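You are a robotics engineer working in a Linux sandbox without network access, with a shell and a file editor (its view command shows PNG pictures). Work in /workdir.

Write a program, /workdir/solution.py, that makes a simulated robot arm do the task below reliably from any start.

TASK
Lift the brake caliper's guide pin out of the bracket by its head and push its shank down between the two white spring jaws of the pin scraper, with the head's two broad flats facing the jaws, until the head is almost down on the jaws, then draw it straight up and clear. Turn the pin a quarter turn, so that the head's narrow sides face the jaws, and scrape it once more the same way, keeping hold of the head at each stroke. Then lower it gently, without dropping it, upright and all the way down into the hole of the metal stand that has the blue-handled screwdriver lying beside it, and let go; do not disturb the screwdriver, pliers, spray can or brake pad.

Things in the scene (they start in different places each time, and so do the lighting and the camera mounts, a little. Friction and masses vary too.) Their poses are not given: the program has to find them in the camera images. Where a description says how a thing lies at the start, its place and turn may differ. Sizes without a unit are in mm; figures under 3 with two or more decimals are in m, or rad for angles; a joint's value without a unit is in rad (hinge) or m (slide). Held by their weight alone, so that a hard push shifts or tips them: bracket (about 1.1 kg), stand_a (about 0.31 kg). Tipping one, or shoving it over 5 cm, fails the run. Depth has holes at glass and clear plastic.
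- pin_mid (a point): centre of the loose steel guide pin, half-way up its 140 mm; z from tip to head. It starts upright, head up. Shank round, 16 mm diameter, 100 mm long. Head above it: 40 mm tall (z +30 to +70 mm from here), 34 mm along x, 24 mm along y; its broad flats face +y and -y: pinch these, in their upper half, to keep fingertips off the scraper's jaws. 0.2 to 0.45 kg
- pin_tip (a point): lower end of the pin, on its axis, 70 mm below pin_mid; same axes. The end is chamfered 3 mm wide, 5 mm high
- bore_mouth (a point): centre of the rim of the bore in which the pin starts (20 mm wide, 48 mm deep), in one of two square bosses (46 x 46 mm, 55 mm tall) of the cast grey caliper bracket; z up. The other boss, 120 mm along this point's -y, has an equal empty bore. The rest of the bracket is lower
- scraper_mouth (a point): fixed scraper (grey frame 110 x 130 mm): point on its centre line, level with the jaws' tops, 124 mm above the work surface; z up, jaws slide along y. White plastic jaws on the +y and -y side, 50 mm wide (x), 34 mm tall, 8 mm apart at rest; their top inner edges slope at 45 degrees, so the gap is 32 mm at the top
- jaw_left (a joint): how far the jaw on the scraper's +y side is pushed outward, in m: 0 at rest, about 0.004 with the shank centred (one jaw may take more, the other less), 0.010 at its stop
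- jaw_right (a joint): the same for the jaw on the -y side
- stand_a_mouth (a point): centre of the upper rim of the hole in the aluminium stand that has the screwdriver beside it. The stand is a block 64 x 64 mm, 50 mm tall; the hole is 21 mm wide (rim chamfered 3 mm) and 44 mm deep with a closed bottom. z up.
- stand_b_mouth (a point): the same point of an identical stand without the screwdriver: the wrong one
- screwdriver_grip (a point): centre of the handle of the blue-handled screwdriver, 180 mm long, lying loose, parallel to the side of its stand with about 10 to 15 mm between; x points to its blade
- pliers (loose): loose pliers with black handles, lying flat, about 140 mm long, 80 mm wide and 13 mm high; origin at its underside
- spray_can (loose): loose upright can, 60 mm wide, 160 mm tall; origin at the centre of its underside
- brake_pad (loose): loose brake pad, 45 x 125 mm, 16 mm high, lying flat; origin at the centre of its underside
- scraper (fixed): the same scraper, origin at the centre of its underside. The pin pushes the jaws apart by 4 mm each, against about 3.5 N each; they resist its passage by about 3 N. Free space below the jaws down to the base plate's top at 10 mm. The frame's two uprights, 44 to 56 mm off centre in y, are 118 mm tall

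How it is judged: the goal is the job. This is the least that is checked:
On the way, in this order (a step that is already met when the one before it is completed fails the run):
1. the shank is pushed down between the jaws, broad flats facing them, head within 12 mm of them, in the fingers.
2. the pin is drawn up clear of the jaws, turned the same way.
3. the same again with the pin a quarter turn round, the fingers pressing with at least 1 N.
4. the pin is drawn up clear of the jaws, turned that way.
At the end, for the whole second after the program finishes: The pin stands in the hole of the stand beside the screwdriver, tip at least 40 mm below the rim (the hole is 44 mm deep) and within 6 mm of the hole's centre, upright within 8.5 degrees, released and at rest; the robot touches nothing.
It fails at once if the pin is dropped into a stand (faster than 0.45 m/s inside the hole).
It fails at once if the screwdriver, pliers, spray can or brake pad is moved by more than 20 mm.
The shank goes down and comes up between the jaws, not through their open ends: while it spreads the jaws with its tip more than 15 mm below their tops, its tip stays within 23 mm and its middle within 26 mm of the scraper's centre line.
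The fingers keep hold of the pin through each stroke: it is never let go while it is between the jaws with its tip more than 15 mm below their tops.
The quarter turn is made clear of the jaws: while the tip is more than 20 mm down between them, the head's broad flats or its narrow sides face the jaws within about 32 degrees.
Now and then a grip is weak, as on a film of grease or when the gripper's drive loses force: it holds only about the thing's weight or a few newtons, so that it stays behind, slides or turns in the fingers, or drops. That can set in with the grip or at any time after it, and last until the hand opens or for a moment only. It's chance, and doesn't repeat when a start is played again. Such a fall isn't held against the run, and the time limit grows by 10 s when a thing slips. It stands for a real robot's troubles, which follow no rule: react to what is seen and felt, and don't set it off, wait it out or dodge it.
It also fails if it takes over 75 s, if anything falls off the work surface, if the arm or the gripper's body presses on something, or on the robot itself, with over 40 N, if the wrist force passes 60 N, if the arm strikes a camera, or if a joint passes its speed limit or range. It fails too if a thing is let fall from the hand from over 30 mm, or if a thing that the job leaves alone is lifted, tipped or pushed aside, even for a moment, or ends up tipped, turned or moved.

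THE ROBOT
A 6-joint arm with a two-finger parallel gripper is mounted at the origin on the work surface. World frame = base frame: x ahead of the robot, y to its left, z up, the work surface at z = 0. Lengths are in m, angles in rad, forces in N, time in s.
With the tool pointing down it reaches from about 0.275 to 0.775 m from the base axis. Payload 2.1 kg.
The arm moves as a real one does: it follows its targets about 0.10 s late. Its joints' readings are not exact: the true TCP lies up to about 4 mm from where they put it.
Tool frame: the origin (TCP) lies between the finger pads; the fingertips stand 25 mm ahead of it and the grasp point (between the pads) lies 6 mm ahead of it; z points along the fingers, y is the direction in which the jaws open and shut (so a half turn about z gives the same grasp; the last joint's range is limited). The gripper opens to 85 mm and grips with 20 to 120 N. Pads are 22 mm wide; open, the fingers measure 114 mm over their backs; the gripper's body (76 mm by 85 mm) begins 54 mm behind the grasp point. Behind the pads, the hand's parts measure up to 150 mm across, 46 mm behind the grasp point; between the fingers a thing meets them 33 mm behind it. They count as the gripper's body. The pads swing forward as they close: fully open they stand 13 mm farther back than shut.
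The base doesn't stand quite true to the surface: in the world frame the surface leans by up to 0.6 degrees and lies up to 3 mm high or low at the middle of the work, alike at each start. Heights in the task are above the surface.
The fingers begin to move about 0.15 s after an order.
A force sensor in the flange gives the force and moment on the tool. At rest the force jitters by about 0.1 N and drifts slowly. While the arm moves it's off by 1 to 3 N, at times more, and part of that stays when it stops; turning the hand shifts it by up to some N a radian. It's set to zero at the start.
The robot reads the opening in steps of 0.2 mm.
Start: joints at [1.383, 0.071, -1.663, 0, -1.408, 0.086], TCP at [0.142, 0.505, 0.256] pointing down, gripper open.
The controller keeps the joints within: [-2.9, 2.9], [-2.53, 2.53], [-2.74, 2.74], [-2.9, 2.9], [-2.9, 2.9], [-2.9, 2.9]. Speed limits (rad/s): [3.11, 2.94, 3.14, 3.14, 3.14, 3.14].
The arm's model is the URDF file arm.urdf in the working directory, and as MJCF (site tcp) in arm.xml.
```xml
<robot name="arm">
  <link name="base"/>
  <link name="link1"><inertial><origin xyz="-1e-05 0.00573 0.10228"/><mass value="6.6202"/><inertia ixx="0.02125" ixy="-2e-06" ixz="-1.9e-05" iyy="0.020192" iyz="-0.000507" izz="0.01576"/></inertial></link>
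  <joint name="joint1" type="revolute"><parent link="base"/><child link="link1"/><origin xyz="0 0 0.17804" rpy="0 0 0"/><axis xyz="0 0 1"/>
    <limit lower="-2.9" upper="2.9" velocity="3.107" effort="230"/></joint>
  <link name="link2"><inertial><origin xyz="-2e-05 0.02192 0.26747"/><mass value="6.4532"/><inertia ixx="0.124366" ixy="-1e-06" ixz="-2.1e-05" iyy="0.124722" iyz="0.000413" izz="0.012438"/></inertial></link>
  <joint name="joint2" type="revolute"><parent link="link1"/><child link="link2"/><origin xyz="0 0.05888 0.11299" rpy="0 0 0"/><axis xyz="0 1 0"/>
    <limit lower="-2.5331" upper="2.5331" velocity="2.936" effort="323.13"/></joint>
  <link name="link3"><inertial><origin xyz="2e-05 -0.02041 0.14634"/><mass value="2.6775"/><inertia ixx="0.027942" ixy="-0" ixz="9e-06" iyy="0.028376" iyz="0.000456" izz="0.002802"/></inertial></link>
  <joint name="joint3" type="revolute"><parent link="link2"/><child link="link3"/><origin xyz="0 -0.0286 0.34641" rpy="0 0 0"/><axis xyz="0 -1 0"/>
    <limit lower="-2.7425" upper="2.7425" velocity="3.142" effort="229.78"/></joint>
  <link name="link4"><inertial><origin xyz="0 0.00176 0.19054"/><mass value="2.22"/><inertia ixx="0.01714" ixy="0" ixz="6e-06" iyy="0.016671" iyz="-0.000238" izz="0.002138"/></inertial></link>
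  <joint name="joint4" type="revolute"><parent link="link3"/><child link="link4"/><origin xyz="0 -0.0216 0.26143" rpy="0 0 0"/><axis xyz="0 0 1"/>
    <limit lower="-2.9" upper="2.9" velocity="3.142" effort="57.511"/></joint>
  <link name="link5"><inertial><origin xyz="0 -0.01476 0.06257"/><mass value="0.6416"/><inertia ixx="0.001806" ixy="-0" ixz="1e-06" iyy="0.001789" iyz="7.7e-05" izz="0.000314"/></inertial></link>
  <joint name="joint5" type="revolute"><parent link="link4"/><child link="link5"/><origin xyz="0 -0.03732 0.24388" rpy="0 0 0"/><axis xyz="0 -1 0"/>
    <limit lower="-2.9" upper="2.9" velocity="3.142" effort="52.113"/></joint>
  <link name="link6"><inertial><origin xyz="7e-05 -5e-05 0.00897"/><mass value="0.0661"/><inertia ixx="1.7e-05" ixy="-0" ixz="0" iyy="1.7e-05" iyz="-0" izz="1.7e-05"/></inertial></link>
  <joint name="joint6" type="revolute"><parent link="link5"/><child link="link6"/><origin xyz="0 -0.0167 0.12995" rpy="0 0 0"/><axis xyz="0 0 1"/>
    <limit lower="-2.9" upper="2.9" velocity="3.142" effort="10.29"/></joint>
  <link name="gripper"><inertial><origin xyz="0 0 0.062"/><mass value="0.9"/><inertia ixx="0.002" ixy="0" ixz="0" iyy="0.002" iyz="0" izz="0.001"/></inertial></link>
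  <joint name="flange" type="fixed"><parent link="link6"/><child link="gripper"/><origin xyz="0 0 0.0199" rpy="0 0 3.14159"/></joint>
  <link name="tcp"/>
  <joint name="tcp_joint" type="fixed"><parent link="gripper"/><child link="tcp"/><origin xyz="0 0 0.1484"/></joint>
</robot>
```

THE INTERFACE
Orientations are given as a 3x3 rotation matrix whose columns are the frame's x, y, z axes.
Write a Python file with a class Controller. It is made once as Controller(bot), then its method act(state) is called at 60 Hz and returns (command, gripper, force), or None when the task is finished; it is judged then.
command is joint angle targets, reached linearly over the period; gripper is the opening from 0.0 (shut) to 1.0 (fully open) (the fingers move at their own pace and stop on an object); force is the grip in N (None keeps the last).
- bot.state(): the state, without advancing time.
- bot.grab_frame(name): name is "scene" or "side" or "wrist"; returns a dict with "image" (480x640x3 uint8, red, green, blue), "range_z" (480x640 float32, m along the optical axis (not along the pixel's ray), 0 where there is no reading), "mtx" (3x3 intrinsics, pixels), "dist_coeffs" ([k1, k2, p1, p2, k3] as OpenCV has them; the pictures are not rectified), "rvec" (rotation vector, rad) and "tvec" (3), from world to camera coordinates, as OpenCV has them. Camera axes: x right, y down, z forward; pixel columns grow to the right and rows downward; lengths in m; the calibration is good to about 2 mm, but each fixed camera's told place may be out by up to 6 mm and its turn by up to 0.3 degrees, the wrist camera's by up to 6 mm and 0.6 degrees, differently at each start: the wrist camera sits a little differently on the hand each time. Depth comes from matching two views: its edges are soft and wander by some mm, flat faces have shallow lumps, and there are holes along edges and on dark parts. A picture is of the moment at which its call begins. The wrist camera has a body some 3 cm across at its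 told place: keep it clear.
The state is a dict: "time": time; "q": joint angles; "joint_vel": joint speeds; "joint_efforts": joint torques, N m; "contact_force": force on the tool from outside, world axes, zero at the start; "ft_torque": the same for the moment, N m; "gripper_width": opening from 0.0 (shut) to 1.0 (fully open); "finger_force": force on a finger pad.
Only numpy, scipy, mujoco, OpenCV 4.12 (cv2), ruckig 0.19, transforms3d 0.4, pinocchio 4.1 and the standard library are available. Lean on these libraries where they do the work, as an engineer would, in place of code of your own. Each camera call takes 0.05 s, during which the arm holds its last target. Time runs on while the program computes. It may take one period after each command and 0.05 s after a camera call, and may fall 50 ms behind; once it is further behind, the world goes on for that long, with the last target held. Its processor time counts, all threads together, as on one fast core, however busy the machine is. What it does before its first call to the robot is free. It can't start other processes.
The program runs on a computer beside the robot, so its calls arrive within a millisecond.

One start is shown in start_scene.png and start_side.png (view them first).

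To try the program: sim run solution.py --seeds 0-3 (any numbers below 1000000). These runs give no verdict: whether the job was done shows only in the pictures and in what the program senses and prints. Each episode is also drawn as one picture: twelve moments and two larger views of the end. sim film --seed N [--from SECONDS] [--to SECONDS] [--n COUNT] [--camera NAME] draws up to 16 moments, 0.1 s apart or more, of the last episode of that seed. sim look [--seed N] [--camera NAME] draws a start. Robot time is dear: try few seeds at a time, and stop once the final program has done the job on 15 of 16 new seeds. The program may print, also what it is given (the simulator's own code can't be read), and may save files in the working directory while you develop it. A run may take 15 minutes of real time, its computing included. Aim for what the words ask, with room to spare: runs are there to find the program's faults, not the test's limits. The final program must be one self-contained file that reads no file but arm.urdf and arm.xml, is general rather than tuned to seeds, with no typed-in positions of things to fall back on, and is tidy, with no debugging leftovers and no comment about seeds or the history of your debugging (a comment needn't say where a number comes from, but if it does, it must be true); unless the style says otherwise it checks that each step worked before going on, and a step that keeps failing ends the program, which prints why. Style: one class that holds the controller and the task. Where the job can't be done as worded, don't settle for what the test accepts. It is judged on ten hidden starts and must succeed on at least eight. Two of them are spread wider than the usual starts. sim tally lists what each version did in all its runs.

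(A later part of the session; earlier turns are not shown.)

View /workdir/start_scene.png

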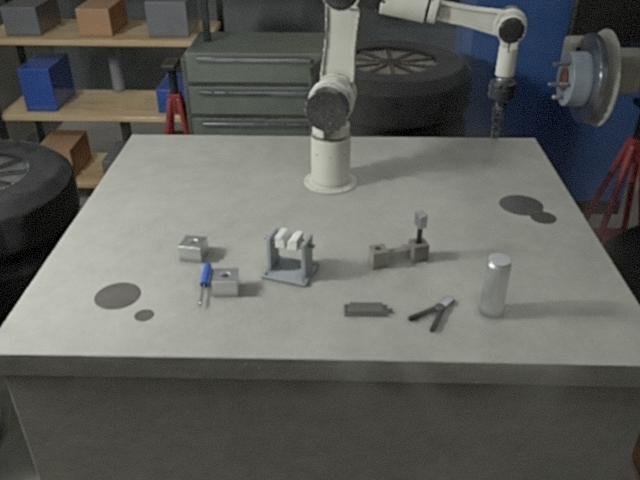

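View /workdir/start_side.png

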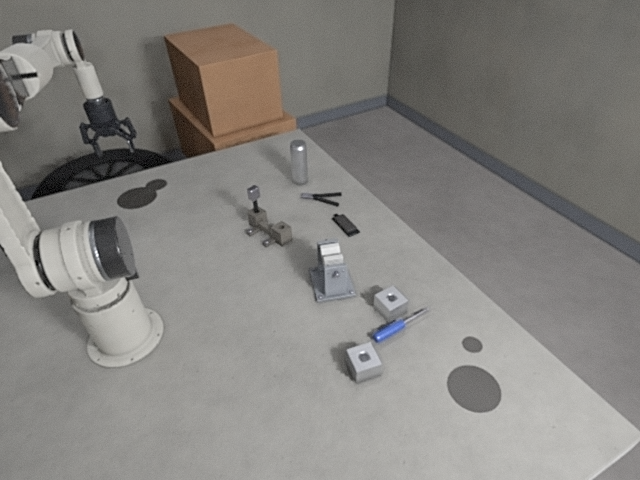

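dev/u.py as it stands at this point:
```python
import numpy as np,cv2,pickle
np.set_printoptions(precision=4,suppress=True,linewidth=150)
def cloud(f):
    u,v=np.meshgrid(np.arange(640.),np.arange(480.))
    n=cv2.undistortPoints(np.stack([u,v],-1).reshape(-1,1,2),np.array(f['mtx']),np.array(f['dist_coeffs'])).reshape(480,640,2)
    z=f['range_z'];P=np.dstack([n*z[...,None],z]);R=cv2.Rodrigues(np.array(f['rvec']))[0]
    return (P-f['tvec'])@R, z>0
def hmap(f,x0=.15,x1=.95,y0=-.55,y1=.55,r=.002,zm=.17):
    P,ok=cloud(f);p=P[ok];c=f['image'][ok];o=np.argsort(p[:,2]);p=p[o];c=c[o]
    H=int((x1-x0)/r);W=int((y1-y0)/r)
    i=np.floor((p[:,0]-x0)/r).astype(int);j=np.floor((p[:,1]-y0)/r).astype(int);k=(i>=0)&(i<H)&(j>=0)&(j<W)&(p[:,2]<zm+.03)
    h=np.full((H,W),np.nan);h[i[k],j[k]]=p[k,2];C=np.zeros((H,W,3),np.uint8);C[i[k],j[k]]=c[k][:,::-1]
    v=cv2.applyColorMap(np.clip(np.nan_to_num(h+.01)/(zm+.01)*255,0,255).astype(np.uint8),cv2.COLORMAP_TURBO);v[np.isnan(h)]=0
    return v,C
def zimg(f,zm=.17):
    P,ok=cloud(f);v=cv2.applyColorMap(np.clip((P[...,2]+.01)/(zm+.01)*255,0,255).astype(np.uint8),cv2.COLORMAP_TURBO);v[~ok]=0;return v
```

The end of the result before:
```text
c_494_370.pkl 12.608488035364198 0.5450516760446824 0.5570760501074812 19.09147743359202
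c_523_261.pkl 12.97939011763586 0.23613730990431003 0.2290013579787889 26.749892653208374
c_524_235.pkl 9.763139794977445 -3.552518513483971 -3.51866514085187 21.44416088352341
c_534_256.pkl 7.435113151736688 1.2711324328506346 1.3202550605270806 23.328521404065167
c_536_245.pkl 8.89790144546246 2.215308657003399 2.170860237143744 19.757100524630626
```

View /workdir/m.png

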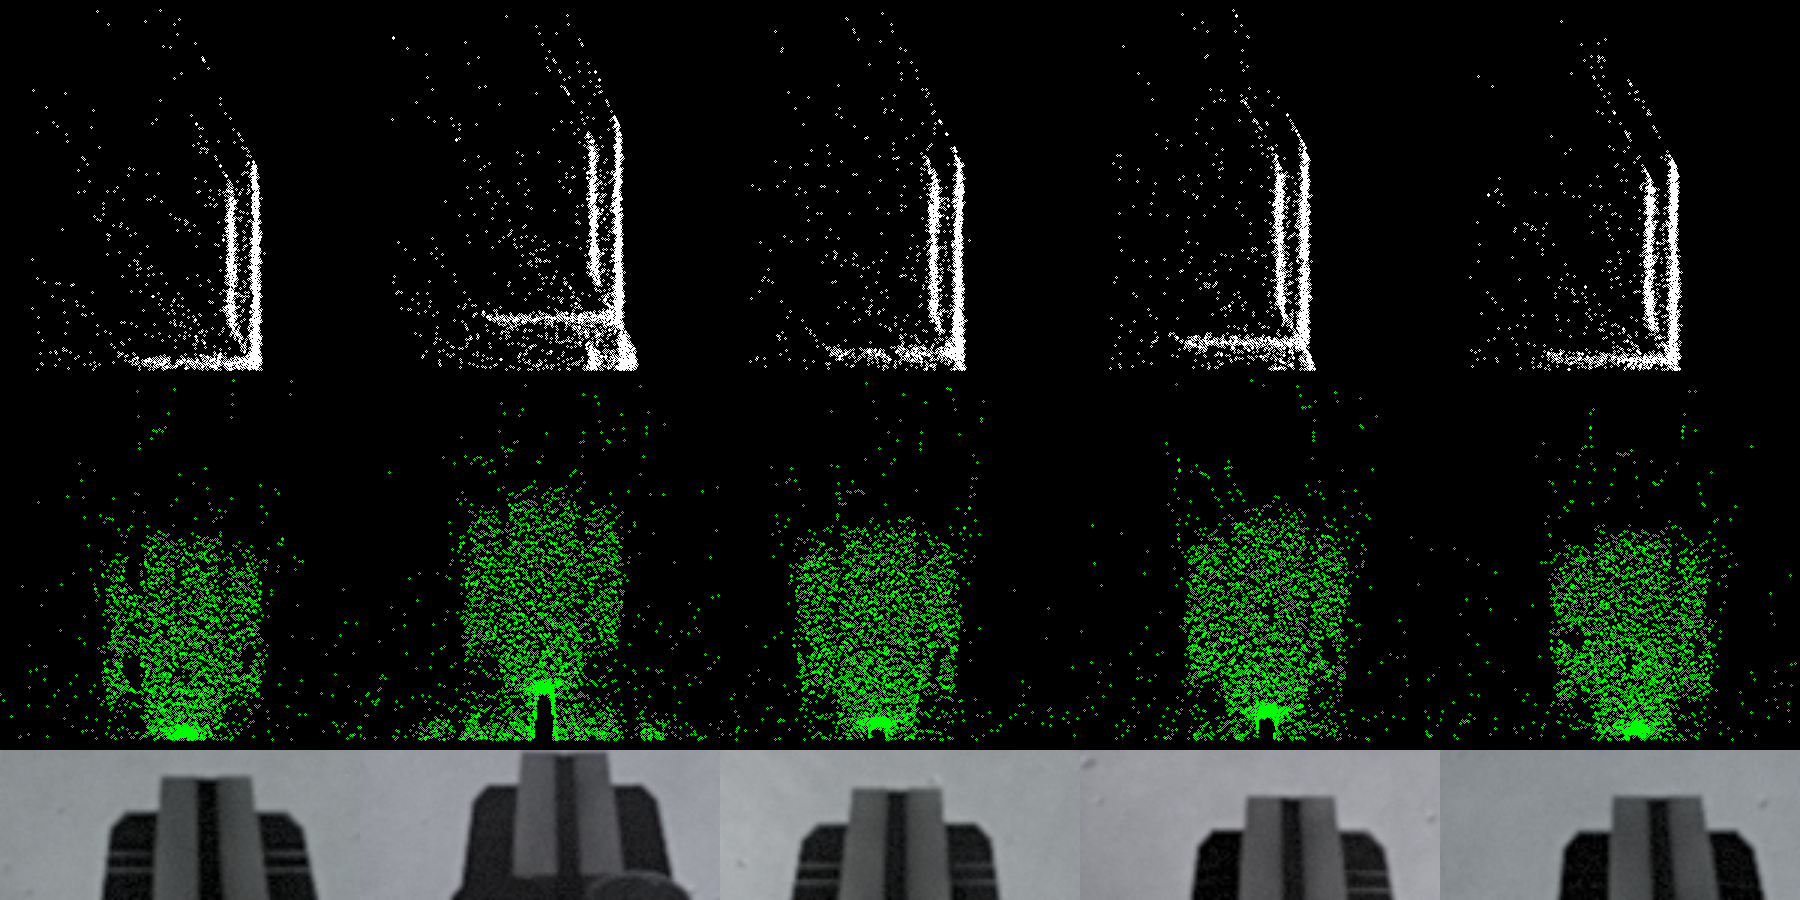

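```bash
cd /workdir; cat > solution.py <<'E'
"""Scrape a brake caliper's guide pin twice and stand it beside the screwdriver."""
from types import SimpleNamespace

import cv2
import mujoco
import numpy as np
from ruckig import InputParameter, Ruckig, Trajectory
from scipy import ndimage
from scipy.optimize import least_squares
from scipy.spatial import cKDTree

DT = 1 / 60
UP = np.array([0.0, 0.0, 1.0])
STROKE = 0.085
GRASP_POINT = 0.006
FINGERTIP = 0.025
PAD_HALF_WIDTH = 0.011
GRIP_FORCE = 90.0
HEAD_HALF = np.array([0.017, 0.012, 0.020])
SHANK_LENGTH = 0.100
SHANK_RADIUS = 0.008
PIN_LENGTH = 0.140
GRIP_DEPTH = 0.013
BOSS_HEIGHT, BOSS_SIZE, BORE_DEPTH = 0.055, 0.046, 0.048
STAND_HEIGHT, STAND_SIZE, HOLE_DEPTH = 0.050, 0.064, 0.044
JAW_HEIGHT = 0.124


def rotation(vector):
    return cv2.Rodrigues(np.asarray(vector, float))[0]


def rotation_vector(matrix):
    return cv2.Rodrigues(np.ascontiguousarray(matrix))[0].ravel()


def pose(position=(0, 0, 0), matrix=np.eye(3)):
    result = np.eye(4)
    result[:3, :3], result[:3, 3] = matrix, position
    return result


def local(frame, points):
    return (points - frame[:3, 3]) @ frame[:3, :3]


def pointing_down(yaw):
    return rotation(yaw * UP) @ np.diag([1.0, -1.0, -1.0])


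def heading(vector):
    return np.arctan2(vector[1], vector[0])


def wrap(angle, period=2 * np.pi):
    return (angle + period / 2) % period - period / 2


class Controller:
    def __init__(self, bot):
        cv2.setNumThreads(1)
        self.model = mujoco.MjModel.from_xml_path("arm.xml")
        self.data = mujoco.MjData(self.model)
        self.bot = bot
        self.state = bot.state()
        self.target = np.array(self.state["q"])
        self.opening = STROKE
        self.rays = None
        self.camera_error = np.zeros(3)
        self.steps = self.task()

    def act(self, state):
        self.state = state
        try:
            next(self.steps)
        except StopIteration:
            return None
        except RuntimeError as reason:
            print(f"Giving up: {reason}")
            return None
        return self.target, self.opening / STROKE, GRIP_FORCE

    def forward(self, joints):
        self.data.qpos[:] = joints
        mujoco.mj_kinematics(self.model, self.data)
        return pose(self.data.site_xpos[0], self.data.site_xmat[0].reshape(3, 3))

    def inverse(self, goal, joints):
        jacobian = np.zeros((6, 6))
        for _ in range(20):
            now = self.forward(joints)
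            error = np.r_[goal[:3, 3] - now[:3, 3], rotation_vector(goal[:3, :3] @ now[:3, :3].T)]
            if np.abs(error).max() < 2e-5:
                return joints if np.all(np.abs(joints) < self.model.jnt_range[:, 1] - 0.05) else None
            mujoco.mj_comPos(self.model, self.data)
            mujoco.mj_jacSite(self.model, self.data, jacobian[:3], jacobian[3:], 0)
            joints = joints + np.linalg.solve(jacobian.T @ jacobian + 1e-5 * np.eye(6), jacobian.T @ error)
        return None

    def move(self, goal, speed=0.45, force_limit=None, settle=0.3):
        start = self.forward(self.target)
        shift = goal[:3, 3] - start[:3, 3]
        turn = rotation_vector(goal[:3, :3] @ start[:3, :3].T)
        length, angle = np.linalg.norm(shift) + 1e-4, np.linalg.norm(turn) + 1e-4
        limits, profile = InputParameter(1), Trajectory(1)
        limits.target_position = [1.0]
        limits.current_position = [0.0]
        limits.max_velocity = [min(speed / length, 1.7 / angle)]
        limits.max_acceleration = [min(1.2 / length, 5 / angle)]
        limits.max_jerk = [min(10 / length, 40 / angle)]
        Ruckig(1).calculate(limits, profile)
        tare = np.array(self.state["contact_force"])
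        for t in np.arange(DT, profile.duration + DT + settle, DT):
            share = profile.at_time(min(t, profile.duration))[0][0]
            self.target = self.inverse(pose(start[:3, 3] + share * shift, rotation(share * turn) @ start[:3, :3]), self.target)
            yield
            if force_limit and (self.state["contact_force"] - tare)[2] > force_limit:
                self.target = np.array(self.state["q"])
                yield from self.wait(0.2)
                return False
        return True

    def wait(self, seconds):
        for _ in range(round(seconds / DT)):
            yield

    def set_fingers(self, opening):
        self.opening = opening
        widths = []
        while len(widths) < 18 or (np.ptp(widths[-8:]) > 0.004 and len(widths) < 90):
            widths.append(self.state["gripper_width"])
            yield

    def look(self):
        tool = self.forward(self.bot.state()["q"])
        frame = self.bot.grab_frame("wrist")
        depth = frame["range_z"]
        if self.rays is None:
            pixels = np.indices(depth.shape, np.float32)[::-1].reshape(2, -1).T
            flat = cv2.undistortPoints(pixels[:, None].copy(), np.array(frame["mtx"]), np.array(frame["dist_coeffs"]))
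            self.rays = np.dstack([flat.reshape(*depth.shape, 2), np.ones_like(depth)])
        filled = np.where(depth > 0, depth, cv2.medianBlur(depth, 5))
        step = cv2.morphologyEx(filled, cv2.MORPH_GRADIENT, np.ones((3, 3)))
        valid = (depth > 0) & (step < 0.04 * depth)
        to_camera = rotation(frame["rvec"])
        eye = -to_camera.T @ np.ravel(frame["tvec"]) - tool[:3, :3] @ self.camera_error
        points = (self.rays[valid] * depth[valid, None]) @ to_camera + eye
        sample = points[::40]
        design = np.c_[sample[:, :2], np.ones(len(sample))]
        plane = np.zeros(3)
        for band in (0.025, 0.006, 0.003, 0.002):
            near = np.abs(sample[:, 2] - design @ plane) < band
            plane = np.linalg.lstsq(design[near], sample[near, 2], rcond=None)[0]
        height = points[:, 2] - points[:, :2] @ plane[:2] - plane[2]
        x, y, z = local(tool, points).T
        half_gap = self.state["gripper_width"] * STROKE / 2
        hand = (z < FINGERTIP + 0.004) & (np.abs(x) < 0.05) & (np.abs(y) < 0.09)
        hand &= (np.abs(y) > half_gap - 0.002) | (z < -0.022)
        return SimpleNamespace(tool=tool, eye=eye, plane=plane, points=points[~hand], height=height[~hand],
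                               colour=frame["image"][valid][~hand], area=depth[valid][~hand] ** 3, hand=points[hand])

    def calibrate_camera(self):
        view = self.look()
        points = local(view.tool, np.vstack([view.hand, view.points]))
        points = points[(np.abs(points - [0, 0, 0.02]) < [0.025, 0.025, 0.018]).all(axis=1)]
        side = np.median(points[np.abs(points[:, 1] - np.median(points[:, 1])) < 0.006, 0])
        pads = points[np.abs(points[:, 0] - side) < 0.0012]
        self.camera_error = np.array([side - PAD_HALF_WIDTH, pads[:, 1].mean(),
                                      np.percentile(pads[:, 2], 99) + 0.003 - FINGERTIP])

    @staticmethod
    def top_faces(view, height, band=0.0025, bridge=0.004):
        chosen = np.abs(view.height - height) < band
        points, area = view.points[chosen], view.area[chosen]
        if not len(points):
            return []
        cell = 0.002
        cells = tuple(((points[:, :2] - points[:, :2].min(axis=0)) / cell).astype(int).T)
        grid = np.zeros([c.max() + 1 for c in cells], np.uint8)
        grid[cells] = 1
        grid = cv2.morphologyEx(grid, cv2.MORPH_CLOSE, np.ones((3, 3)))
        grid = cv2.morphologyEx(grid, cv2.MORPH_OPEN, cv2.getStructuringElement(cv2.MORPH_ELLIPSE, (5, 5)), borderValue=0)
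        reach = 2 * round(bridge / cell) + 1
        labels, count = ndimage.label(cv2.dilate(grid, cv2.getStructuringElement(cv2.MORPH_ELLIPSE, (reach, reach))))
        faces = []
        for label in range(1, count + 1):
            member = labels[cells] == label
            if member.sum() < 30:
                continue
            _, (length, width), degrees = cv2.minAreaRect((points[member, :2] * 1000).astype(np.float32))
            faces.append(SimpleNamespace(centre=np.average(points[member], axis=0, weights=area[member]),
                                         size=np.array([max(length, width), min(length, width)]) / 1000,
                                         yaw=np.radians(degrees + 90 * (width > length))))
        return faces

    def find(self, view, height, size, near=None, **kw):
        faces = [f for f in self.top_faces(view, height, **kw) if np.abs(f.size - size).max() < 0.008]
        if near is not None:
            faces.sort(key=lambda f: np.linalg.norm((f.centre - near)[:2]))
        return faces

    def task(self):
        yield from self.set_fingers(0)
        self.calibrate_camera()
        self.opening = STROKE
        yield from self.move(pose([0.42, 0, 0.52], rotation([0, -0.35, 0]) @ pointing_down(0)))
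        view = self.look()
        head = self.find(view, 0.147, (0.034, 0.024))[0]
        jaws = self.find(view, JAW_HEIGHT, (0.060, 0.050), bridge=0.02)[0]
        c = view.colour.astype(float)
        blue = np.median(view.points[(c[:, 2] > 1.4 * c[:, 0]) & (c[:, 2] > 70) & (view.height > 0.005)], axis=0)
        stand = self.find(view, STAND_HEIGHT, STAND_SIZE, blue)[0]
        yaw = heading(head.centre) + wrap(head.yaw - heading(head.centre), np.pi)
        self.opening = 0.06
        yield from self.move(pose(head.centre + 0.06 * UP, pointing_down(yaw)))
        head = self.find(self.look(), 0.147, (0.034, 0.024), head.centre)[0]
        yaw += wrap(head.yaw - yaw, np.pi)
        g = pose(head.centre - (GRIP_DEPTH - GRASP_POINT) * UP, pointing_down(yaw))
        yield from self.move(g, 0.15)
        self.look()
        yield from self.set_fingers(0)
        self.look()
        yield from self.move(pose(0.15 * UP) @ g, 0.15)
        self.look()
        L = PIN_LENGTH - GRIP_DEPTH + GRASP_POINT
        yaw = wrap(jaws.yaw, np.pi)
        for y in (yaw, yaw + np.pi / 2):
            yield from self.move(pose(jaws.centre + (L + 0.03) * UP, pointing_down(y)))
            self.look()
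            yield from self.move(pose(jaws.centre + (L - 0.093) * UP, pointing_down(y)), 0.08, 15)
            self.look()
            yield from self.move(pose(jaws.centre + (L + 0.03) * UP, pointing_down(y)), 0.1)
            self.look()
        yield from self.move(pose([*stand.centre[:2], jaws.centre[2] + L + 0.03], pointing_down(0)))
        self.look()
        yield from self.move(pose(stand.centre + (L + 0.02) * UP, pointing_down(0)))
        self.look()
        yield from self.move(pose(stand.centre + (L - 0.039) * UP, pointing_down(0)), 0.05, 8)
        yield from self.move(pose(stand.centre + (L - 0.049) * UP, pointing_down(0)), 0.006, 3)
        self.look()
        yield from self.set_fingers(0.06)
        yield from self.move(pose(stand.centre + (L + 0.04) * UP, pointing_down(0)))
        self.look()
E
cat > dev/rec.py <<'E'

import pickle, os
np.set_printoptions(precision=4,suppress=True,linewidth=150)
_C=Controller
class _Bot:
    def __init__(s,b): s.b=b;s.log=[]
    def state(s): return s.b.state()
    def grab_frame(s,n):
        st=s.b.state();f=s.b.grab_frame(n);f['st']=st;s.log.append(f);return f
class Controller(_C):
    def __init__(s,bot):
        s.tr=[];super().__init__(_Bot(bot))
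    def hook(s,st,r): return r
    def act(s,st):
        try: r=super().act(st)
        except Exception:
            import traceback;print(traceback.format_exc());r=None
        s.tr.append((st,s.target,s.opening))
        if r is None or st['time']>74+10*getattr(s,'extra',0):
            n=f"dev/r/{os.urandom(3).hex()}.pkl";print('log',n);pickle.dump((s.bot.log,s.tr),open(n,'wb'));return None
        return s.hook(st,r)
E
mkdir -p dev/r; cat >> dev/u.py <<'E'
import sys,os
sys.path.insert(0,'/workdir');os.chdir('/workdir')
import solution as S
class FB:
    def state(s): return s.f['st']
    def grab_frame(s,n): return s.f
def mk(f):
    b=FB();b.f=f;c=S.Controller(b);c.calibrate_camera();return c
def view(c,f):
    c.bot.f=f;c.state=f['st'];c.target=np.array(f['st']['q']);return c.look()
E
cat > dev/a3.py <<'E'
from u import *
import glob,time
for fn in sorted(glob.glob('dev/c_*.pkl')):
    L,tr=pickle.load(open(fn,'rb'));c=mk(L[3][1]);print(fn,c.camera_error*1e3)
    for tag,f in L[5:]:
        t=time.process_time();v=view(c,f);t=time.process_time()-t
        for n,a,kw in(('pin',(.147,(.034,.024)),{}),('scr',(.124,(.06,.05)),dict(bridge=.02)),('sta',(.05,.064),{})):
            if tag in(n,'over'):
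                r=c.find(v,*a,near=v.tool[:3,3],**kw)
                print(tag,n,round(t,3),[((x.centre*1e3).round(1),(x.size*1e3).round(1),round(float(np.degrees(x.yaw)),1)) for x in r[:1+(tag=='over')]])
E
python3 dev/a3.py
```

```text
dev/c_494_370.pkl [ 1.6493  0.5862 -4.0773]
over pin 0.144 [(array([496. , 376. , 143.6]), array([28.5, 22.5]), 169.4)]
over scr 0.144 [(array([645.9,  49.4, 119.1]), array([56.6, 49.4]), 91.0)]
over sta 0.144 [(array([ 539. , -174.8,   45.7]), array([63.6, 61.1]), 77.8), (array([ 544. , -311.6,   45.4]), array([65.4, 60.5]), 100.5)]
pin pin 0.129 [(array([499.3, 377.4, 142.6]), array([32.2, 22.4]), 164.6)]
pin pin 0.111 [(array([498.6, 377. , 142.6]), array([32.8, 22. ]), 171.3)]
pin pin 0.111 [(array([496.8, 378.5, 142.6]), array([31.9, 22.6]), 168.2)]
scr scr 0.112 [(array([649.7,  49.2, 118.4]), array([58.4, 49.1]), 91.2)]
scr scr 0.111 [(array([648.6,  49.2, 118.5]), array([59.3, 50.1]), 91.2)]
scr scr 0.112 [(array([647.1,  48.6, 118.3]), array([60.1, 48. ]), 91.0)]
sta sta 0.111 [(array([ 541.5, -314.1,   45.4]), array([63.2, 61.7]), 10.8)]
sta sta 0.11 [(array([ 541.4, -314.1,   45.4]), array([64.1, 63. ]), 11.1)]
sta sta 0.113 [(array([ 539.8, -314. ,   45.5]), array([64. , 62.3]), 100.5)]
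dev/c_523_261.pkl [2.011  0.1821 2.8726]
over pin 0.145 [(array([531.8, 262.9, 141.4]), array([29.6, 21.2]), 132.3)]
over scr 0.145 [(array([693.7,   6.8, 118. ]), array([56.3, 49.9]), 91.9)]
over sta 0.145 [(array([ 585. , -103.3,   45.1]), array([61.5, 60.9]), 28.2), (array([ 434.4, -222. ,   46.5]), array([62.8, 62.3]), 86.1)]
pin pin 0.113 [(array([534.7, 265.7, 141.8]), array([32.2, 22.3]), 131.8)]
pin pin 0.098 [(array([534.7, 265.4, 141.9]), array([33.4, 23. ]), 128.2)]
pin pin 0.101 [(array([532.9, 267.6, 141.8]), array([32.6, 22.6]), 130.5)]
scr scr 0.098 [(array([694.4,   5.2, 117.4]), array([58.3, 48.7]), 89.8)]
scr scr 0.098 [(array([694.5,   5.1, 117.5]), array([59.6, 49.7]), 89.3)]
scr scr 0.111 [(array([693.2,   5.7, 117.4]), array([60.2, 47.7]), 89.7)]
sta sta 0.111 [(array([ 429.7, -223.6,   45.6]), array([63.3, 62.2]), 178.5)]
sta sta 0.098 [(array([ 429.1, -223.1,   45.8]), array([64.3, 62. ]), 176.8)]
sta sta 0.122 [(array([ 428.5, -222.8,   45.8]), array([63.7, 62.7]), 87.9)]
dev/c_524_235.pkl [-1.2149 -3.4527 -2.6128]
over pin 0.144 [(array([527.3, 241.4, 142.2]), array([28.1, 23. ]), 176.6)]
over scr 0.144 [(array([686.8,  17.7, 118.4]), array([56.6, 49.4]), 92.7)]
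over sta 0.144 [(array([ 437.7, -239.6,   46.7]), array([64. , 59.4]), 89.9), (array([ 638.7, -152.2,   45. ]), array([65., 63.]), 102.2)]
pin pin 0.127 [(array([530.2, 243.1, 142.2]), array([31.8, 22.3]), 179.0)]
pin pin 0.127 [(array([530.2, 242.9, 142.3]), array([33. , 22.1]), 178.3)]
pin pin 0.112 [(array([528. , 244.1, 142.3]), array([31.5, 23.2]), 178.6)]
scr scr 0.11 [(array([689.1,  16.5, 117.7]), array([58.6, 48.8]), 93.3)]
scr scr 0.112 [(array([688.7,  15.9, 117.8]), array([58.3, 49.4]), 92.2)]
scr scr 0.127 [(array([687.4,  16.1, 117.8]), array([59.8, 47.4]), 91.7)]
sta sta 0.112 [(array([ 435.1, -240.6,   45.9]), array([65.3, 62.8]), 179.9)]
sta sta 0.129 [(array([ 434.4, -240.6,   46.1]), array([63.6, 62.2]), 179.0)]
sta sta 0.098 [(array([ 433.3, -240.4,   46.1]), array([63.6, 62.5]), 89.2)]
dev/c_534_256.pkl [-3.5386  1.2702 -0.4871]
over pin 0.128 [(array([538.8, 253.9, 140.7]), array([30.8, 21.4]), 133.8)]
over scr 0.128 [(array([487.8, -72.1, 119.6]), array([56.7, 46.3]), 71.5)]
over sta 0.128 [(array([ 483.5, -222.3,   46.5]), array([63.2, 60.6]), 87.5), (array([ 581.9, -323.1,   46.7]), array([65.5, 62.9]), 92.7)]
pin pin 0.126 [(array([538.9, 258.6, 142. ]), array([32.7, 23. ]), 138.4)]
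pin pin 0.133 [(array([538.5, 258.5, 142.2]), array([32.3, 22.9]), 136.4)]
pin pin 0.098 [(array([536.2, 261. , 142.2]), array([32.4, 23. ]), 137.5)]
scr scr 0.098 [(array([487.1, -73.5, 118.9]), array([58.5, 49.4]), 73.5)]
scr scr 0.111 [(array([486.2, -72.9, 119.2]), array([58.7, 49.8]), 73.3)]
scr scr 0.11 [(array([485.5, -70.6, 119.2]), array([59.7, 48.9]), 73.2)]
sta sta 0.127 [(array([ 581.3, -322.8,   44.5]), array([64.1, 62.6]), 1.9)]
sta sta 0.099 [(array([ 581. , -321.9,   44.8]), array([64.3, 63.3]), 2.4)]
sta sta 0.127 [(array([ 580.6, -320.3,   44.8]), array([63.8, 62.6]), 93.2)]
dev/c_536_245.pkl [-2.0805  2.147  -3.9286]
over pin 0.127 [(array([539.5, 252.7, 143.8]), array([28.7, 19.5]), 161.9)]
over scr 0.127 [(array([646. , -28.8, 118.9]), array([57.2, 47.2]), 67.2)]
over sta 0.127 [(array([ 548.8, -145.7,   45.4]), array([63.8, 61.3]), 82.3), (array([ 441. , -388.9,   45.1]), array([64.4, 62.4]), 75.8)]
pin pin 0.127 [(array([544.4, 253.6, 141.9]), array([32. , 21.9]), 161.8)]
pin pin 0.127 [(array([544.4, 252.9, 141.9]), array([32.8, 22.9]), 163.7)]
pin pin 0.142 [(array([541.7, 254.6, 141.8]), array([32.1, 23.4]), 162.2)]
scr scr 0.127 [(array([646.1, -32.8, 118.4]), array([57.1, 48.4]), 67.5)]
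scr scr 0.113 [(array([646. , -32.3, 118.4]), array([58.4, 49.5]), 67.7)]
scr scr 0.126 [(array([643. , -33.4, 118. ]), array([58. , 49.4]), 67.2)]
sta sta 0.126 [(array([ 546.1, -149.7,   45. ]), array([62.8, 61.6]), 172.8)]
sta sta 0.138 [(array([ 545.9, -150.2,   45.1]), array([63.8, 61.9]), 173.2)]
sta sta 0.112 [(array([ 543.9, -150.2,   45. ]), array([63.5, 62.6]), 83.5)]
```

```bash
cd /workdir; cat solution.py dev/rec.py > dev/run.py; sim run dev/run.py --seeds 0-2
```

```text
seed 0: ran (4.57 s, 0.07 s of it while the program computed)
  peaks (forces smoothed over 0.04 s; joint_speed as a share of its limit): {'wrist_N': 1.16, 'joint_speed': 0.39}
  printed:
    Traceback (most recent call last):
      File "/workdir/dev/run.py", line 258, in act
        try: r=super().act(st)
               ~~~~~~~~~~~^^^^
      File "/workdir/dev/run.py", line 75, in act
        next(self.steps)
        ~~~~^^^^^^^^^^^^
      File "/workdir/dev/run.py", line 209, in task
        jaws = self.find(view, JAW_HEIGHT, (0.060, 0.050), bridge=0.02)[0]
               ~~~~~~~~~~~~~~~~~~~~~~~~~~~~~~~~~~~~~~~~~~~~~~~~~~~~~~~~^^^
    IndexError: list index out of range
    
    log dev/r/cc3293.pkl
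seed 1: ran (27.91 s, 0.07 s of it while the program computed)
  peaks (forces smoothed over 0.04 s; joint_speed as a share of its limit): {'wrist_N': 7.57, 'joint_speed': 0.53}
  printed:
    log dev/r/0d6825.pkl
seed 2: stopped at 15.32 s: the program stopped with an error, or used up its computing time (15.32 s, 0.06 s of it while the program computed)
  peaks (forces smoothed over 0.04 s; joint_speed as a share of its limit): {'wrist_N': 6.5, 'joint_speed': 0.69}
  printed:
    Traceback (most recent call last):
    ValueError: expected 6 finite numbers
seed 0 drawn, picture: /workdir/pics/film_10_0.png
seed 1 drawn, picture: /workdir/pics/film_10_1.png
seed 2 drawn, picture: /workdir/pics/film_10_2.png
3 run
```

```bash
cd /workdir/dev; cat > a4.py <<'E'
from u import *
L,tr=pickle.load(open('dev/r/0d6825.pkl','rb'));c=mk(L[0]);print(len(L))
cols=[]
for i in (2,4,5,6,7,13,14):
    f=L[i];v=view(c,f);T=S.local(v.tool,np.vstack([v.points,v.hand]))*1e3
    im=np.zeros((560,270,3),np.uint8)
    for x,y,z in T[(abs(T[:,0])<21)&(abs(T[:,1])<21)]:
        r=int(60+z*3)
        if 0<=r<560:
            if abs(y)<10: im[r,int(67+x*3)]=255
            im[r,int(202+y*3)]=(0,255,0)
    d=f['range_z'];dv=cv2.applyColorMap(np.clip((d-.1)/.25*255,0,255).astype('u1'),cv2.COLORMAP_TURBO);dv[d==0]=0
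    cr=lambda a:cv2.resize(a[215:425,242:377],None,fx=2,fy=2,interpolation=0)
    cols.append(np.vstack([cr(f['image'][...,::-1]),cr(dv),im]))
cv2.imwrite('m.png',np.hstack(cols))
for st,q,g in tr[380::10]: print(round(st['time'],2),round(st['gripper_width']*85,1),round(st['finger_force'],1),st['contact_force'].round(1),(c.forward(st['q'])[:3,3]*1e3).round(1),((c.forward(q)-c.forward(st['q']))[:3,3]*1e3).round(1))
L,tr=pickle.load(open('dev/r/cc3293.pkl','rb'));c=mk(L[0]);print(c.top_faces(view(c,L[1]),.124,bridge=.02))
E
python3 a4.py
```

View /workdir/m.png

```text
16
6.61 22.8 88.0 [-8.4  0.2  0.1] [530.  242.7 135.3] [-0.1 -0.  -0.3]
6.83 22.8 88.1 [-7.8  0.8 -2.9] [530.  242.7 135.4] [-0.1 -0.   5.3]
6.99 22.8 88.1 [-7.7  0.2 -4.5] [529.  242.2 146.7] [ 1.   0.5 17.5]
7.16 22.8 88.1 [-8.2  1.5 -3.7] [530.3 242.9 173.9] [-0.3 -0.2 15.3]
7.33 22.8 88.1 [-8.2 -0.2 -3.4] [530.1 242.8 198.6] [-0.1 -0.1 15.6]
7.49 22.8 88.1 [-7.6  0.3 -2.9] [530.  242.8 223.2] [-0.1 -0.1 16. ]
7.66 22.8 88.1 [-8.4 -0.3 -3.3] [530.  242.8 248.1] [-0.  -0.1 16. ]
7.83 22.8 88.1 [-8.5  1.2 -2.2] [530.1 242.8 272.8] [-0.1 -0.1 10.9]
7.99 22.8 88.1 [-7.2  0.3 -2.2] [530.4 243.  285.3] [-0.4 -0.3 -0.2]
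8.16 22.8 88.1 [-7.3  0.5 -3.3] [529.9 242.7 285.3] [ 0.  -0.  -0.2]
8.38 22.8 88.1 [-7.6  0.4 -3.2] [529.9 242.7 285.3] [ 0.7 -1.  -0.2]
8.54 22.8 88.1 [-8.9  1.9 -3.9] [532.5 238.8 285. ] [  8.9 -12.5  -0.2]
8.71 22.8 88.1 [-9.2  2.  -3.7] [548.2 216.8 285. ] [ 18.  -26.   -0.8]
8.88 22.8 88.1 [-9.7  2.1 -3.4] [576.2 176.7 284.3] [ 20.1 -28.9  -0.9]
9.04 22.8 88.1 [-9.5  3.8 -4.2] [606.5 133.  283.2] [ 19.9 -28.2  -0.6]
9.21 22.8 88.1 [-9.9  6.3 -2.1] [636.6  89.9 282.5] [ 19.7 -27.9  -0.6]
9.38 22.8 88.1 [-9.9  6.  -3.5] [665.2  48.7 281.3] [ 13.7 -18.9   0. ]
9.54 22.8 88.1 [-8.6  8.2 -3.3] [682.9  22.5 279.3] [ 4.1 -4.4  1.8]
9.71 22.8 88.1 [-8.8  9.2 -2.8] [687.   17.  279.5] [0.3 0.8 1.6]
9.88 22.8 88.1 [-9.4  8.9 -3.2] [687.   18.  280.9] [ 0.3 -0.2  0.2]
10.09 22.8 88.1 [-9.3  8.8 -3.6] [687.1  18.1 281.3] [ 0.1 -0.3 -2.8]
10.26 22.8 88.1 [-8.5  8.7 -2.3] [687.7  18.1 275.5] [-0.4 -0.4 -9.9]
10.43 22.8 88.1 [-9.   8.9 -2.8] [687.1  18.1 261.4] [ 0.1 -0.3 -9.2]
10.59 22.8 88.1 [-8.4  8.7 -3.4] [687.2  18.1 247.7] [ 0.  -0.3 -8.7]
10.76 22.8 88.8 [-9.   4.4  1.5] [687.6  17.  235.3] [-0.4  0.8 -9.7]
10.93 22.8 88.6 [-8.8  5.2 -1.9] [687.2  17.  220.8] [ 0.1  0.8 -8.5]
11.09 22.8 88.6 [-9.4  4.7 -1.4] [687.2  17.2 207.4] [ 0.   0.6 -8.4]
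11.26 22.8 88.6 [-8.5  5.  -1.4] [687.3  17.3 194.2] [-0.   0.4 -8.6]
11.43 22.8 88.6 [-8.7  4.4 -2.2] [687.3  17.4 180.9] [-0.   0.4 -8.5]
11.59 22.8 88.6 [-9.4  4.3 -1.7] [687.3  17.4 167.5] [-0.   0.4 -7.8]
11.76 22.8 88.6 [-8.5  3.8 -2.7] [686.8  17.5 157.8] [0.4 0.3 0.3]
11.93 22.8 88.3 [-10.1   3.3  -3. ] [686.9  17.5 157.5] [0.4 0.3 0.6]
12.14 22.8 88.3 [-10.3   3.3  -3.2] [686.9  17.5 157.5] [0.4 0.3 1.6]
12.31 22.8 88.2 [-8.5  3.7 -5.6] [686.2  17.5 160. ] [ 1.1  0.3 13. ]
12.47 22.8 88.2 [-9.   3.7 -4.8] [686.6  17.5 176.2] [ 0.7  0.3 13.5]
12.64 22.8 88.2 [-8.8  4.1 -4.5] [686.7  17.5 193.2] [ 0.5  0.3 13.2]
12.81 22.8 88.2 [-8.8  4.  -5. ] [686.9  17.6 210.6] [ 0.3  0.1 12.4]
12.97 22.8 88.2 [-8.3  3.7 -4.3] [687.1  17.7 227.7] [ 0.2  0.1 12. ]
13.14 22.8 88.3 [-8.9  8.2 -2.1] [687.2  18.1 244.8] [ 0.  -0.4 11.5]
13.31 22.8 88.3 [-8.5  9.3 -3.7] [687.2  19.  261.8] [ 0.1 -1.2 11.2]
13.47 22.8 88.3 [-9.3  8.7 -2.6] [687.5  18.8 277.7] [-0.2 -1.   3.4]
13.64 22.8 88.3 [-8.9  8.8 -3.7] [687.3  18.6 281.2] [-0.1 -0.8 -0.1]
13.81 22.8 88.3 [-8.7  8.9 -3.9] [687.3  18.2 281.2] [-0.  -0.4 -0.2]
14.03 22.8 88.3 [-8.8  8.7 -3.9] [687.3  17.9 281.2] [-0.  -0.1 -0.2]
14.19 22.8 88.4 [-8.3  8.1 -2.6] [687.3  17.8 281.2] [-0.  -0.1 -0.2]
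14.36 22.8 88.3 [-10.4   7.2  -3.4] [687.3  17.8 281.2] [-0.  -0.1 -0.2]
14.53 22.8 88.3 [-10.5   6.   -3.6] [687.3  17.8 281.2] [-0.  -0.1 -0.2]
14.69 22.8 88.3 [-9.6  3.4 -3.5] [687.3  17.8 281.2] [-0.  -0.1 -0.2]
14.86 22.8 88.3 [-9.1  1.9 -2.8] [687.3  17.8 281.2] [-0.  -0.1 -0.2]
15.03 22.8 88.3 [-8.  -0.1 -3.5] [687.3  17.8 281.2] [-0.  -0.  -0.2]
15.19 22.8 88.3 [-7.5  0.1 -4.1] [687.3  17.8 281.2] [-0.  -0.1 -0.2]
15.36 22.8 88.3 [-7.1  0.1 -3.8] [687.3  17.8 281.2] [-0.  -0.1 -0.2]
15.53 22.8 88.3 [-7.2  0.1 -3.8] [687.3  17.8 281.2] [-0.  -0.1 -0.2]
15.74 22.8 88.3 [-7.5  0.3 -3.3] [687.2  17.8 281.2] [ 0. -0. -5.]
15.91 22.8 88.3 [-7.4  0.4 -3.3] [687.3  17.8 272.1] [-0.1 -0.  -9.2]
16.07 22.8 88.3 [-7.5 -0.6 -3.7] [687.1  17.7 258. ] [ 0.2  0.1 -8.4]
16.24 22.8 88.3 [-7.4  0.8 -3.2] [687.2  17.7 244.8] [ 0.1  0.1 -8.5]
16.41 22.8 88.7 [-6.9 -1.1 -1.7] [687.6  17.2 232.4] [-0.3  0.6 -9.5]
16.57 22.8 88.7 [-7.2 -1.2 -1.7] [687.2  17.3 218.1] [ 0.   0.5 -8.4]
16.74 22.8 88.7 [-7.1 -1.1 -1.4] [687.3  17.4 204.8] [-0.   0.4 -8.5]
16.91 22.8 88.7 [-6.9 -2.2 -1.9] [687.3  17.5 191.6] [-0.   0.3 -8.6]
17.07 22.8 88.7 [-7.3 -2.1 -2. ] [687.3  17.5 178.2] [-0.   0.3 -8.6]
17.24 22.8 88.7 [-7.1 -2.2 -2.2] [687.3  17.5 164.9] [ 0.   0.2 -6.3]
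17.41 22.8 88.7 [-7.5 -2.1 -2.4] [686.9  17.5 157.5] [0.4 0.2 0.6]
17.57 22.8 88.6 [-8.7 -2.1 -2.8] [686.9  17.6 157.5] [0.3 0.2 0.6]
17.79 22.8 88.5 [-8.4 -2.  -4.3] [687.   17.7 157.5] [0.3 0.1 3.2]
17.96 22.8 88.4 [-7.5 -1.8 -6.4] [686.6  17.7 164.2] [ 0.7  0.1 12.2]
18.12 22.8 88.4 [-7.1 -2.5 -4.6] [687.5  17.8 182.7] [-0.3 -0.  10.3]
18.29 22.8 88.2 [-6.9 -2.2 -5.6] [687.4  17.8 199.3] [-0.1 -0.  10.4]
18.46 22.8 88.2 [-7.4 -2.5 -5.1] [687.3  17.8 215.7] [-0.1 -0.  10.7]
18.62 22.8 88.2 [-7.4 -2.5 -5.3] [687.3  17.8 232.4] [-0.  -0.  10.7]
18.79 22.8 88.6 [-7.5  0.3 -3.2] [687.4  18.2 249.3] [-0.1 -0.4 10.4]
18.96 22.8 88.6 [-7.  -0.2 -3.7] [687.3  18.3 265.7] [-0.  -0.5 10.4]
19.12 22.8 88.6 [-7.5 -0.5 -3. ] [687.6  18.3 279.8] [-0.4 -0.5  1.3]
19.29 22.8 88.6 [-7.  -0.  -3.7] [687.3  18.3 281.3] [-0.  -0.5 -0.2]
19.51 22.8 88.6 [-6.9 -0.1 -3.4] [687.3  18.1 281.3] [-0.2 -0.5 -0.3]
19.68 22.8 88.6 [-7.2  0.5 -2.7] [685.4  16.4 280.3] [-8.8 -9.7  0.8]
19.84 22.8 88.5 [-5.6  0.8 -3.7] [667.   -2.  278.4] [-23.9 -25.7   2.7]
20.01 22.8 88.5 [-7.1  0.3 -3.4] [626.4 -44.2 279.7] [-33.8 -35.8   1.4]
20.18 22.8 88.5 [-7.5  0.7 -2. ] [574.4 -98.3 281.8] [-34.1 -35.5  -0.8]
20.34 22.8 88.5 [-7.1  0.  -3.3] [ 522.3 -152.3  282.1] [-33.3 -34.6  -1. ]
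20.51 22.8 88.5 [-7.6 -0.2 -2.9] [ 473.8 -202.4  282.4] [-21.6 -22.4  -1.3]
20.68 22.8 88.5 [-9.  -0.9 -3. ] [ 444.5 -232.8  282.4] [-6.  -6.2 -1.3]
20.84 22.8 88.5 [-7.4  0.3 -3.3] [ 437.9 -239.7  281.6] [ 0.1  0.3 -0.6]
21.01 22.8 88.5 [-7.3  0.4 -3.4] [ 438.4 -239.   281.3] [-0.4 -0.4 -0.2]
21.23 22.8 88.5 [-7.4  0.  -3.4] [ 438.3 -239.   281. ] [-0.3 -0.5 -2.6]
21.39 22.8 88.5 [-7.9  0.1 -1.5] [ 438.9 -239.5  272.2] [ -0.9  -0.  -21. ]
21.56 22.8 88.5 [-7.8 -0.5 -3.3] [ 438.3 -239.4  237.1] [ -0.3  -0.1 -24.3]
21.73 22.8 88.5 [-7.5 -0.4 -3.8] [ 437.  -238.8  204.2] [ 1.  -0.7 -4.7]
21.89 22.8 88.5 [-7.7  0.1 -3. ] [ 437.8 -239.3  198.9] [ 0.2 -0.2  0.5]
22.06 22.8 88.5 [-7.8  0.2 -3.5] [ 438.  -239.4  199.4] [-0.  -0.   0.1]
22.27 22.8 88.5 [-7.4  0.  -2.7] [ 438.2 -239.6  199.5] [-0.3  0.1 -4. ]
22.44 22.8 88.5 [-7.2 -0.  -2.8] [ 438.4 -239.7  193.6] [-0.4  0.2 -6.5]
22.61 22.8 88.5 [-7.5  0.4 -3. ] [ 438.  -239.5  184.3] [-0.   0.  -5.4]
22.77 22.8 88.5 [-6.9  0.2 -2.6] [ 438.  -239.5  175.9] [-0.  -0.  -5.4]
22.94 22.8 88.5 [-7.4  0.7 -2.7] [ 438.  -239.5  167.6] [-0.  -0.  -5.4]
23.11 22.8 88.5 [-7.8  0.3 -3.6] [ 438.  -239.5  159.2] [-0.  -0.  -5.3]
23.27 22.8 88.5 [-7.7  0.3 -2.8] [ 438.  -239.5  150.9] [-0.  -0.  -5.3]
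23.44 22.8 88.5 [-7.4  0.3 -3.7] [ 437.9 -239.4  142.7] [ 0.1 -0.  -2.3]
23.61 22.8 88.5 [-7.5  0.5 -3.3] [ 437.8 -239.4  140.1] [ 0.2 -0.1  0.4]
23.77 22.8 88.5 [-7.4  0.5 -3.1] [ 437.8 -239.4  140.1] [ 0.2 -0.   0.4]
23.94 22.8 88.5 [-7.1  0.6 -3.4] [ 438.  -239.5  140.1] [-0.   0.  -0.6]
24.11 22.8 88.5 [-8.3  0.1 -3.3] [ 438.1 -239.6  139.6] [-0.1  0.1 -1.2]
24.27 22.8 88.5 [-8.   0.1 -2.6] [ 438.1 -239.6  138.5] [-0.1  0.1 -1. ]
24.44 22.8 88.5 [-7.9  0.3 -3.3] [ 438.  -239.5  137.2] [-0.   0.  -0.7]
24.61 22.8 88.5 [-7.4  0.3 -3.1] [ 438.  -239.5  136.2] [-0.   0.  -0.7]
24.77 22.8 89.2 [-7.4  0.6  2. ] [ 438.  -239.5  135.2] [0. 0. 0.]
24.94 22.8 89.7 [-8.   0.9  4.8] [ 438.1 -239.5  135.2] [-0.  0.  0.]
25.16 22.8 89.7 [-8.   0.9  4.7] [ 438.1 -239.5  135.2] [-0.  0.  0.]
25.32 43.6 0.0 [-7.4  0.5  0.3] [ 438.  -239.5  135.2] [-0.   0.   0.1]
25.49 60.0 0.0 [-7.6  0.5  0.1] [ 438.  -239.5  135.2] [-0.   0.   0.1]
25.66 60.0 0.0 [-7.7  0.5  0.3] [ 438.  -239.5  135.2] [-0.  0.  1.]
25.82 60.0 0.0 [-7.5  0.5 -1.1] [ 436.7 -239.   138.9] [ 1.3 -0.5 18.6]
25.99 60.0 0.0 [-8.3 -0.1 -0.3] [ 437.3 -239.2  170.4] [ 0.7 -0.3 27.5]
26.16 60.0 0.0 [-7.6 -0.1  0.8] [ 438.7 -239.8  208.9] [-0.7  0.3  9.7]
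26.32 60.0 0.0 [-6.9  0.2  0.1] [ 438.3 -239.6  219.6] [-0.3  0.2 -0.2]
26.49 60.0 0.0 [-7.4 -0.  -0.4] [ 437.8 -239.4  219.1] [ 0.2 -0.1  0.4]
[namespace(centre=array([ 0.6454, -0.028 ,  0.1201]), size=array([0.0741, 0.0492]), yaw=np.float64(1.197441381990072))]
```

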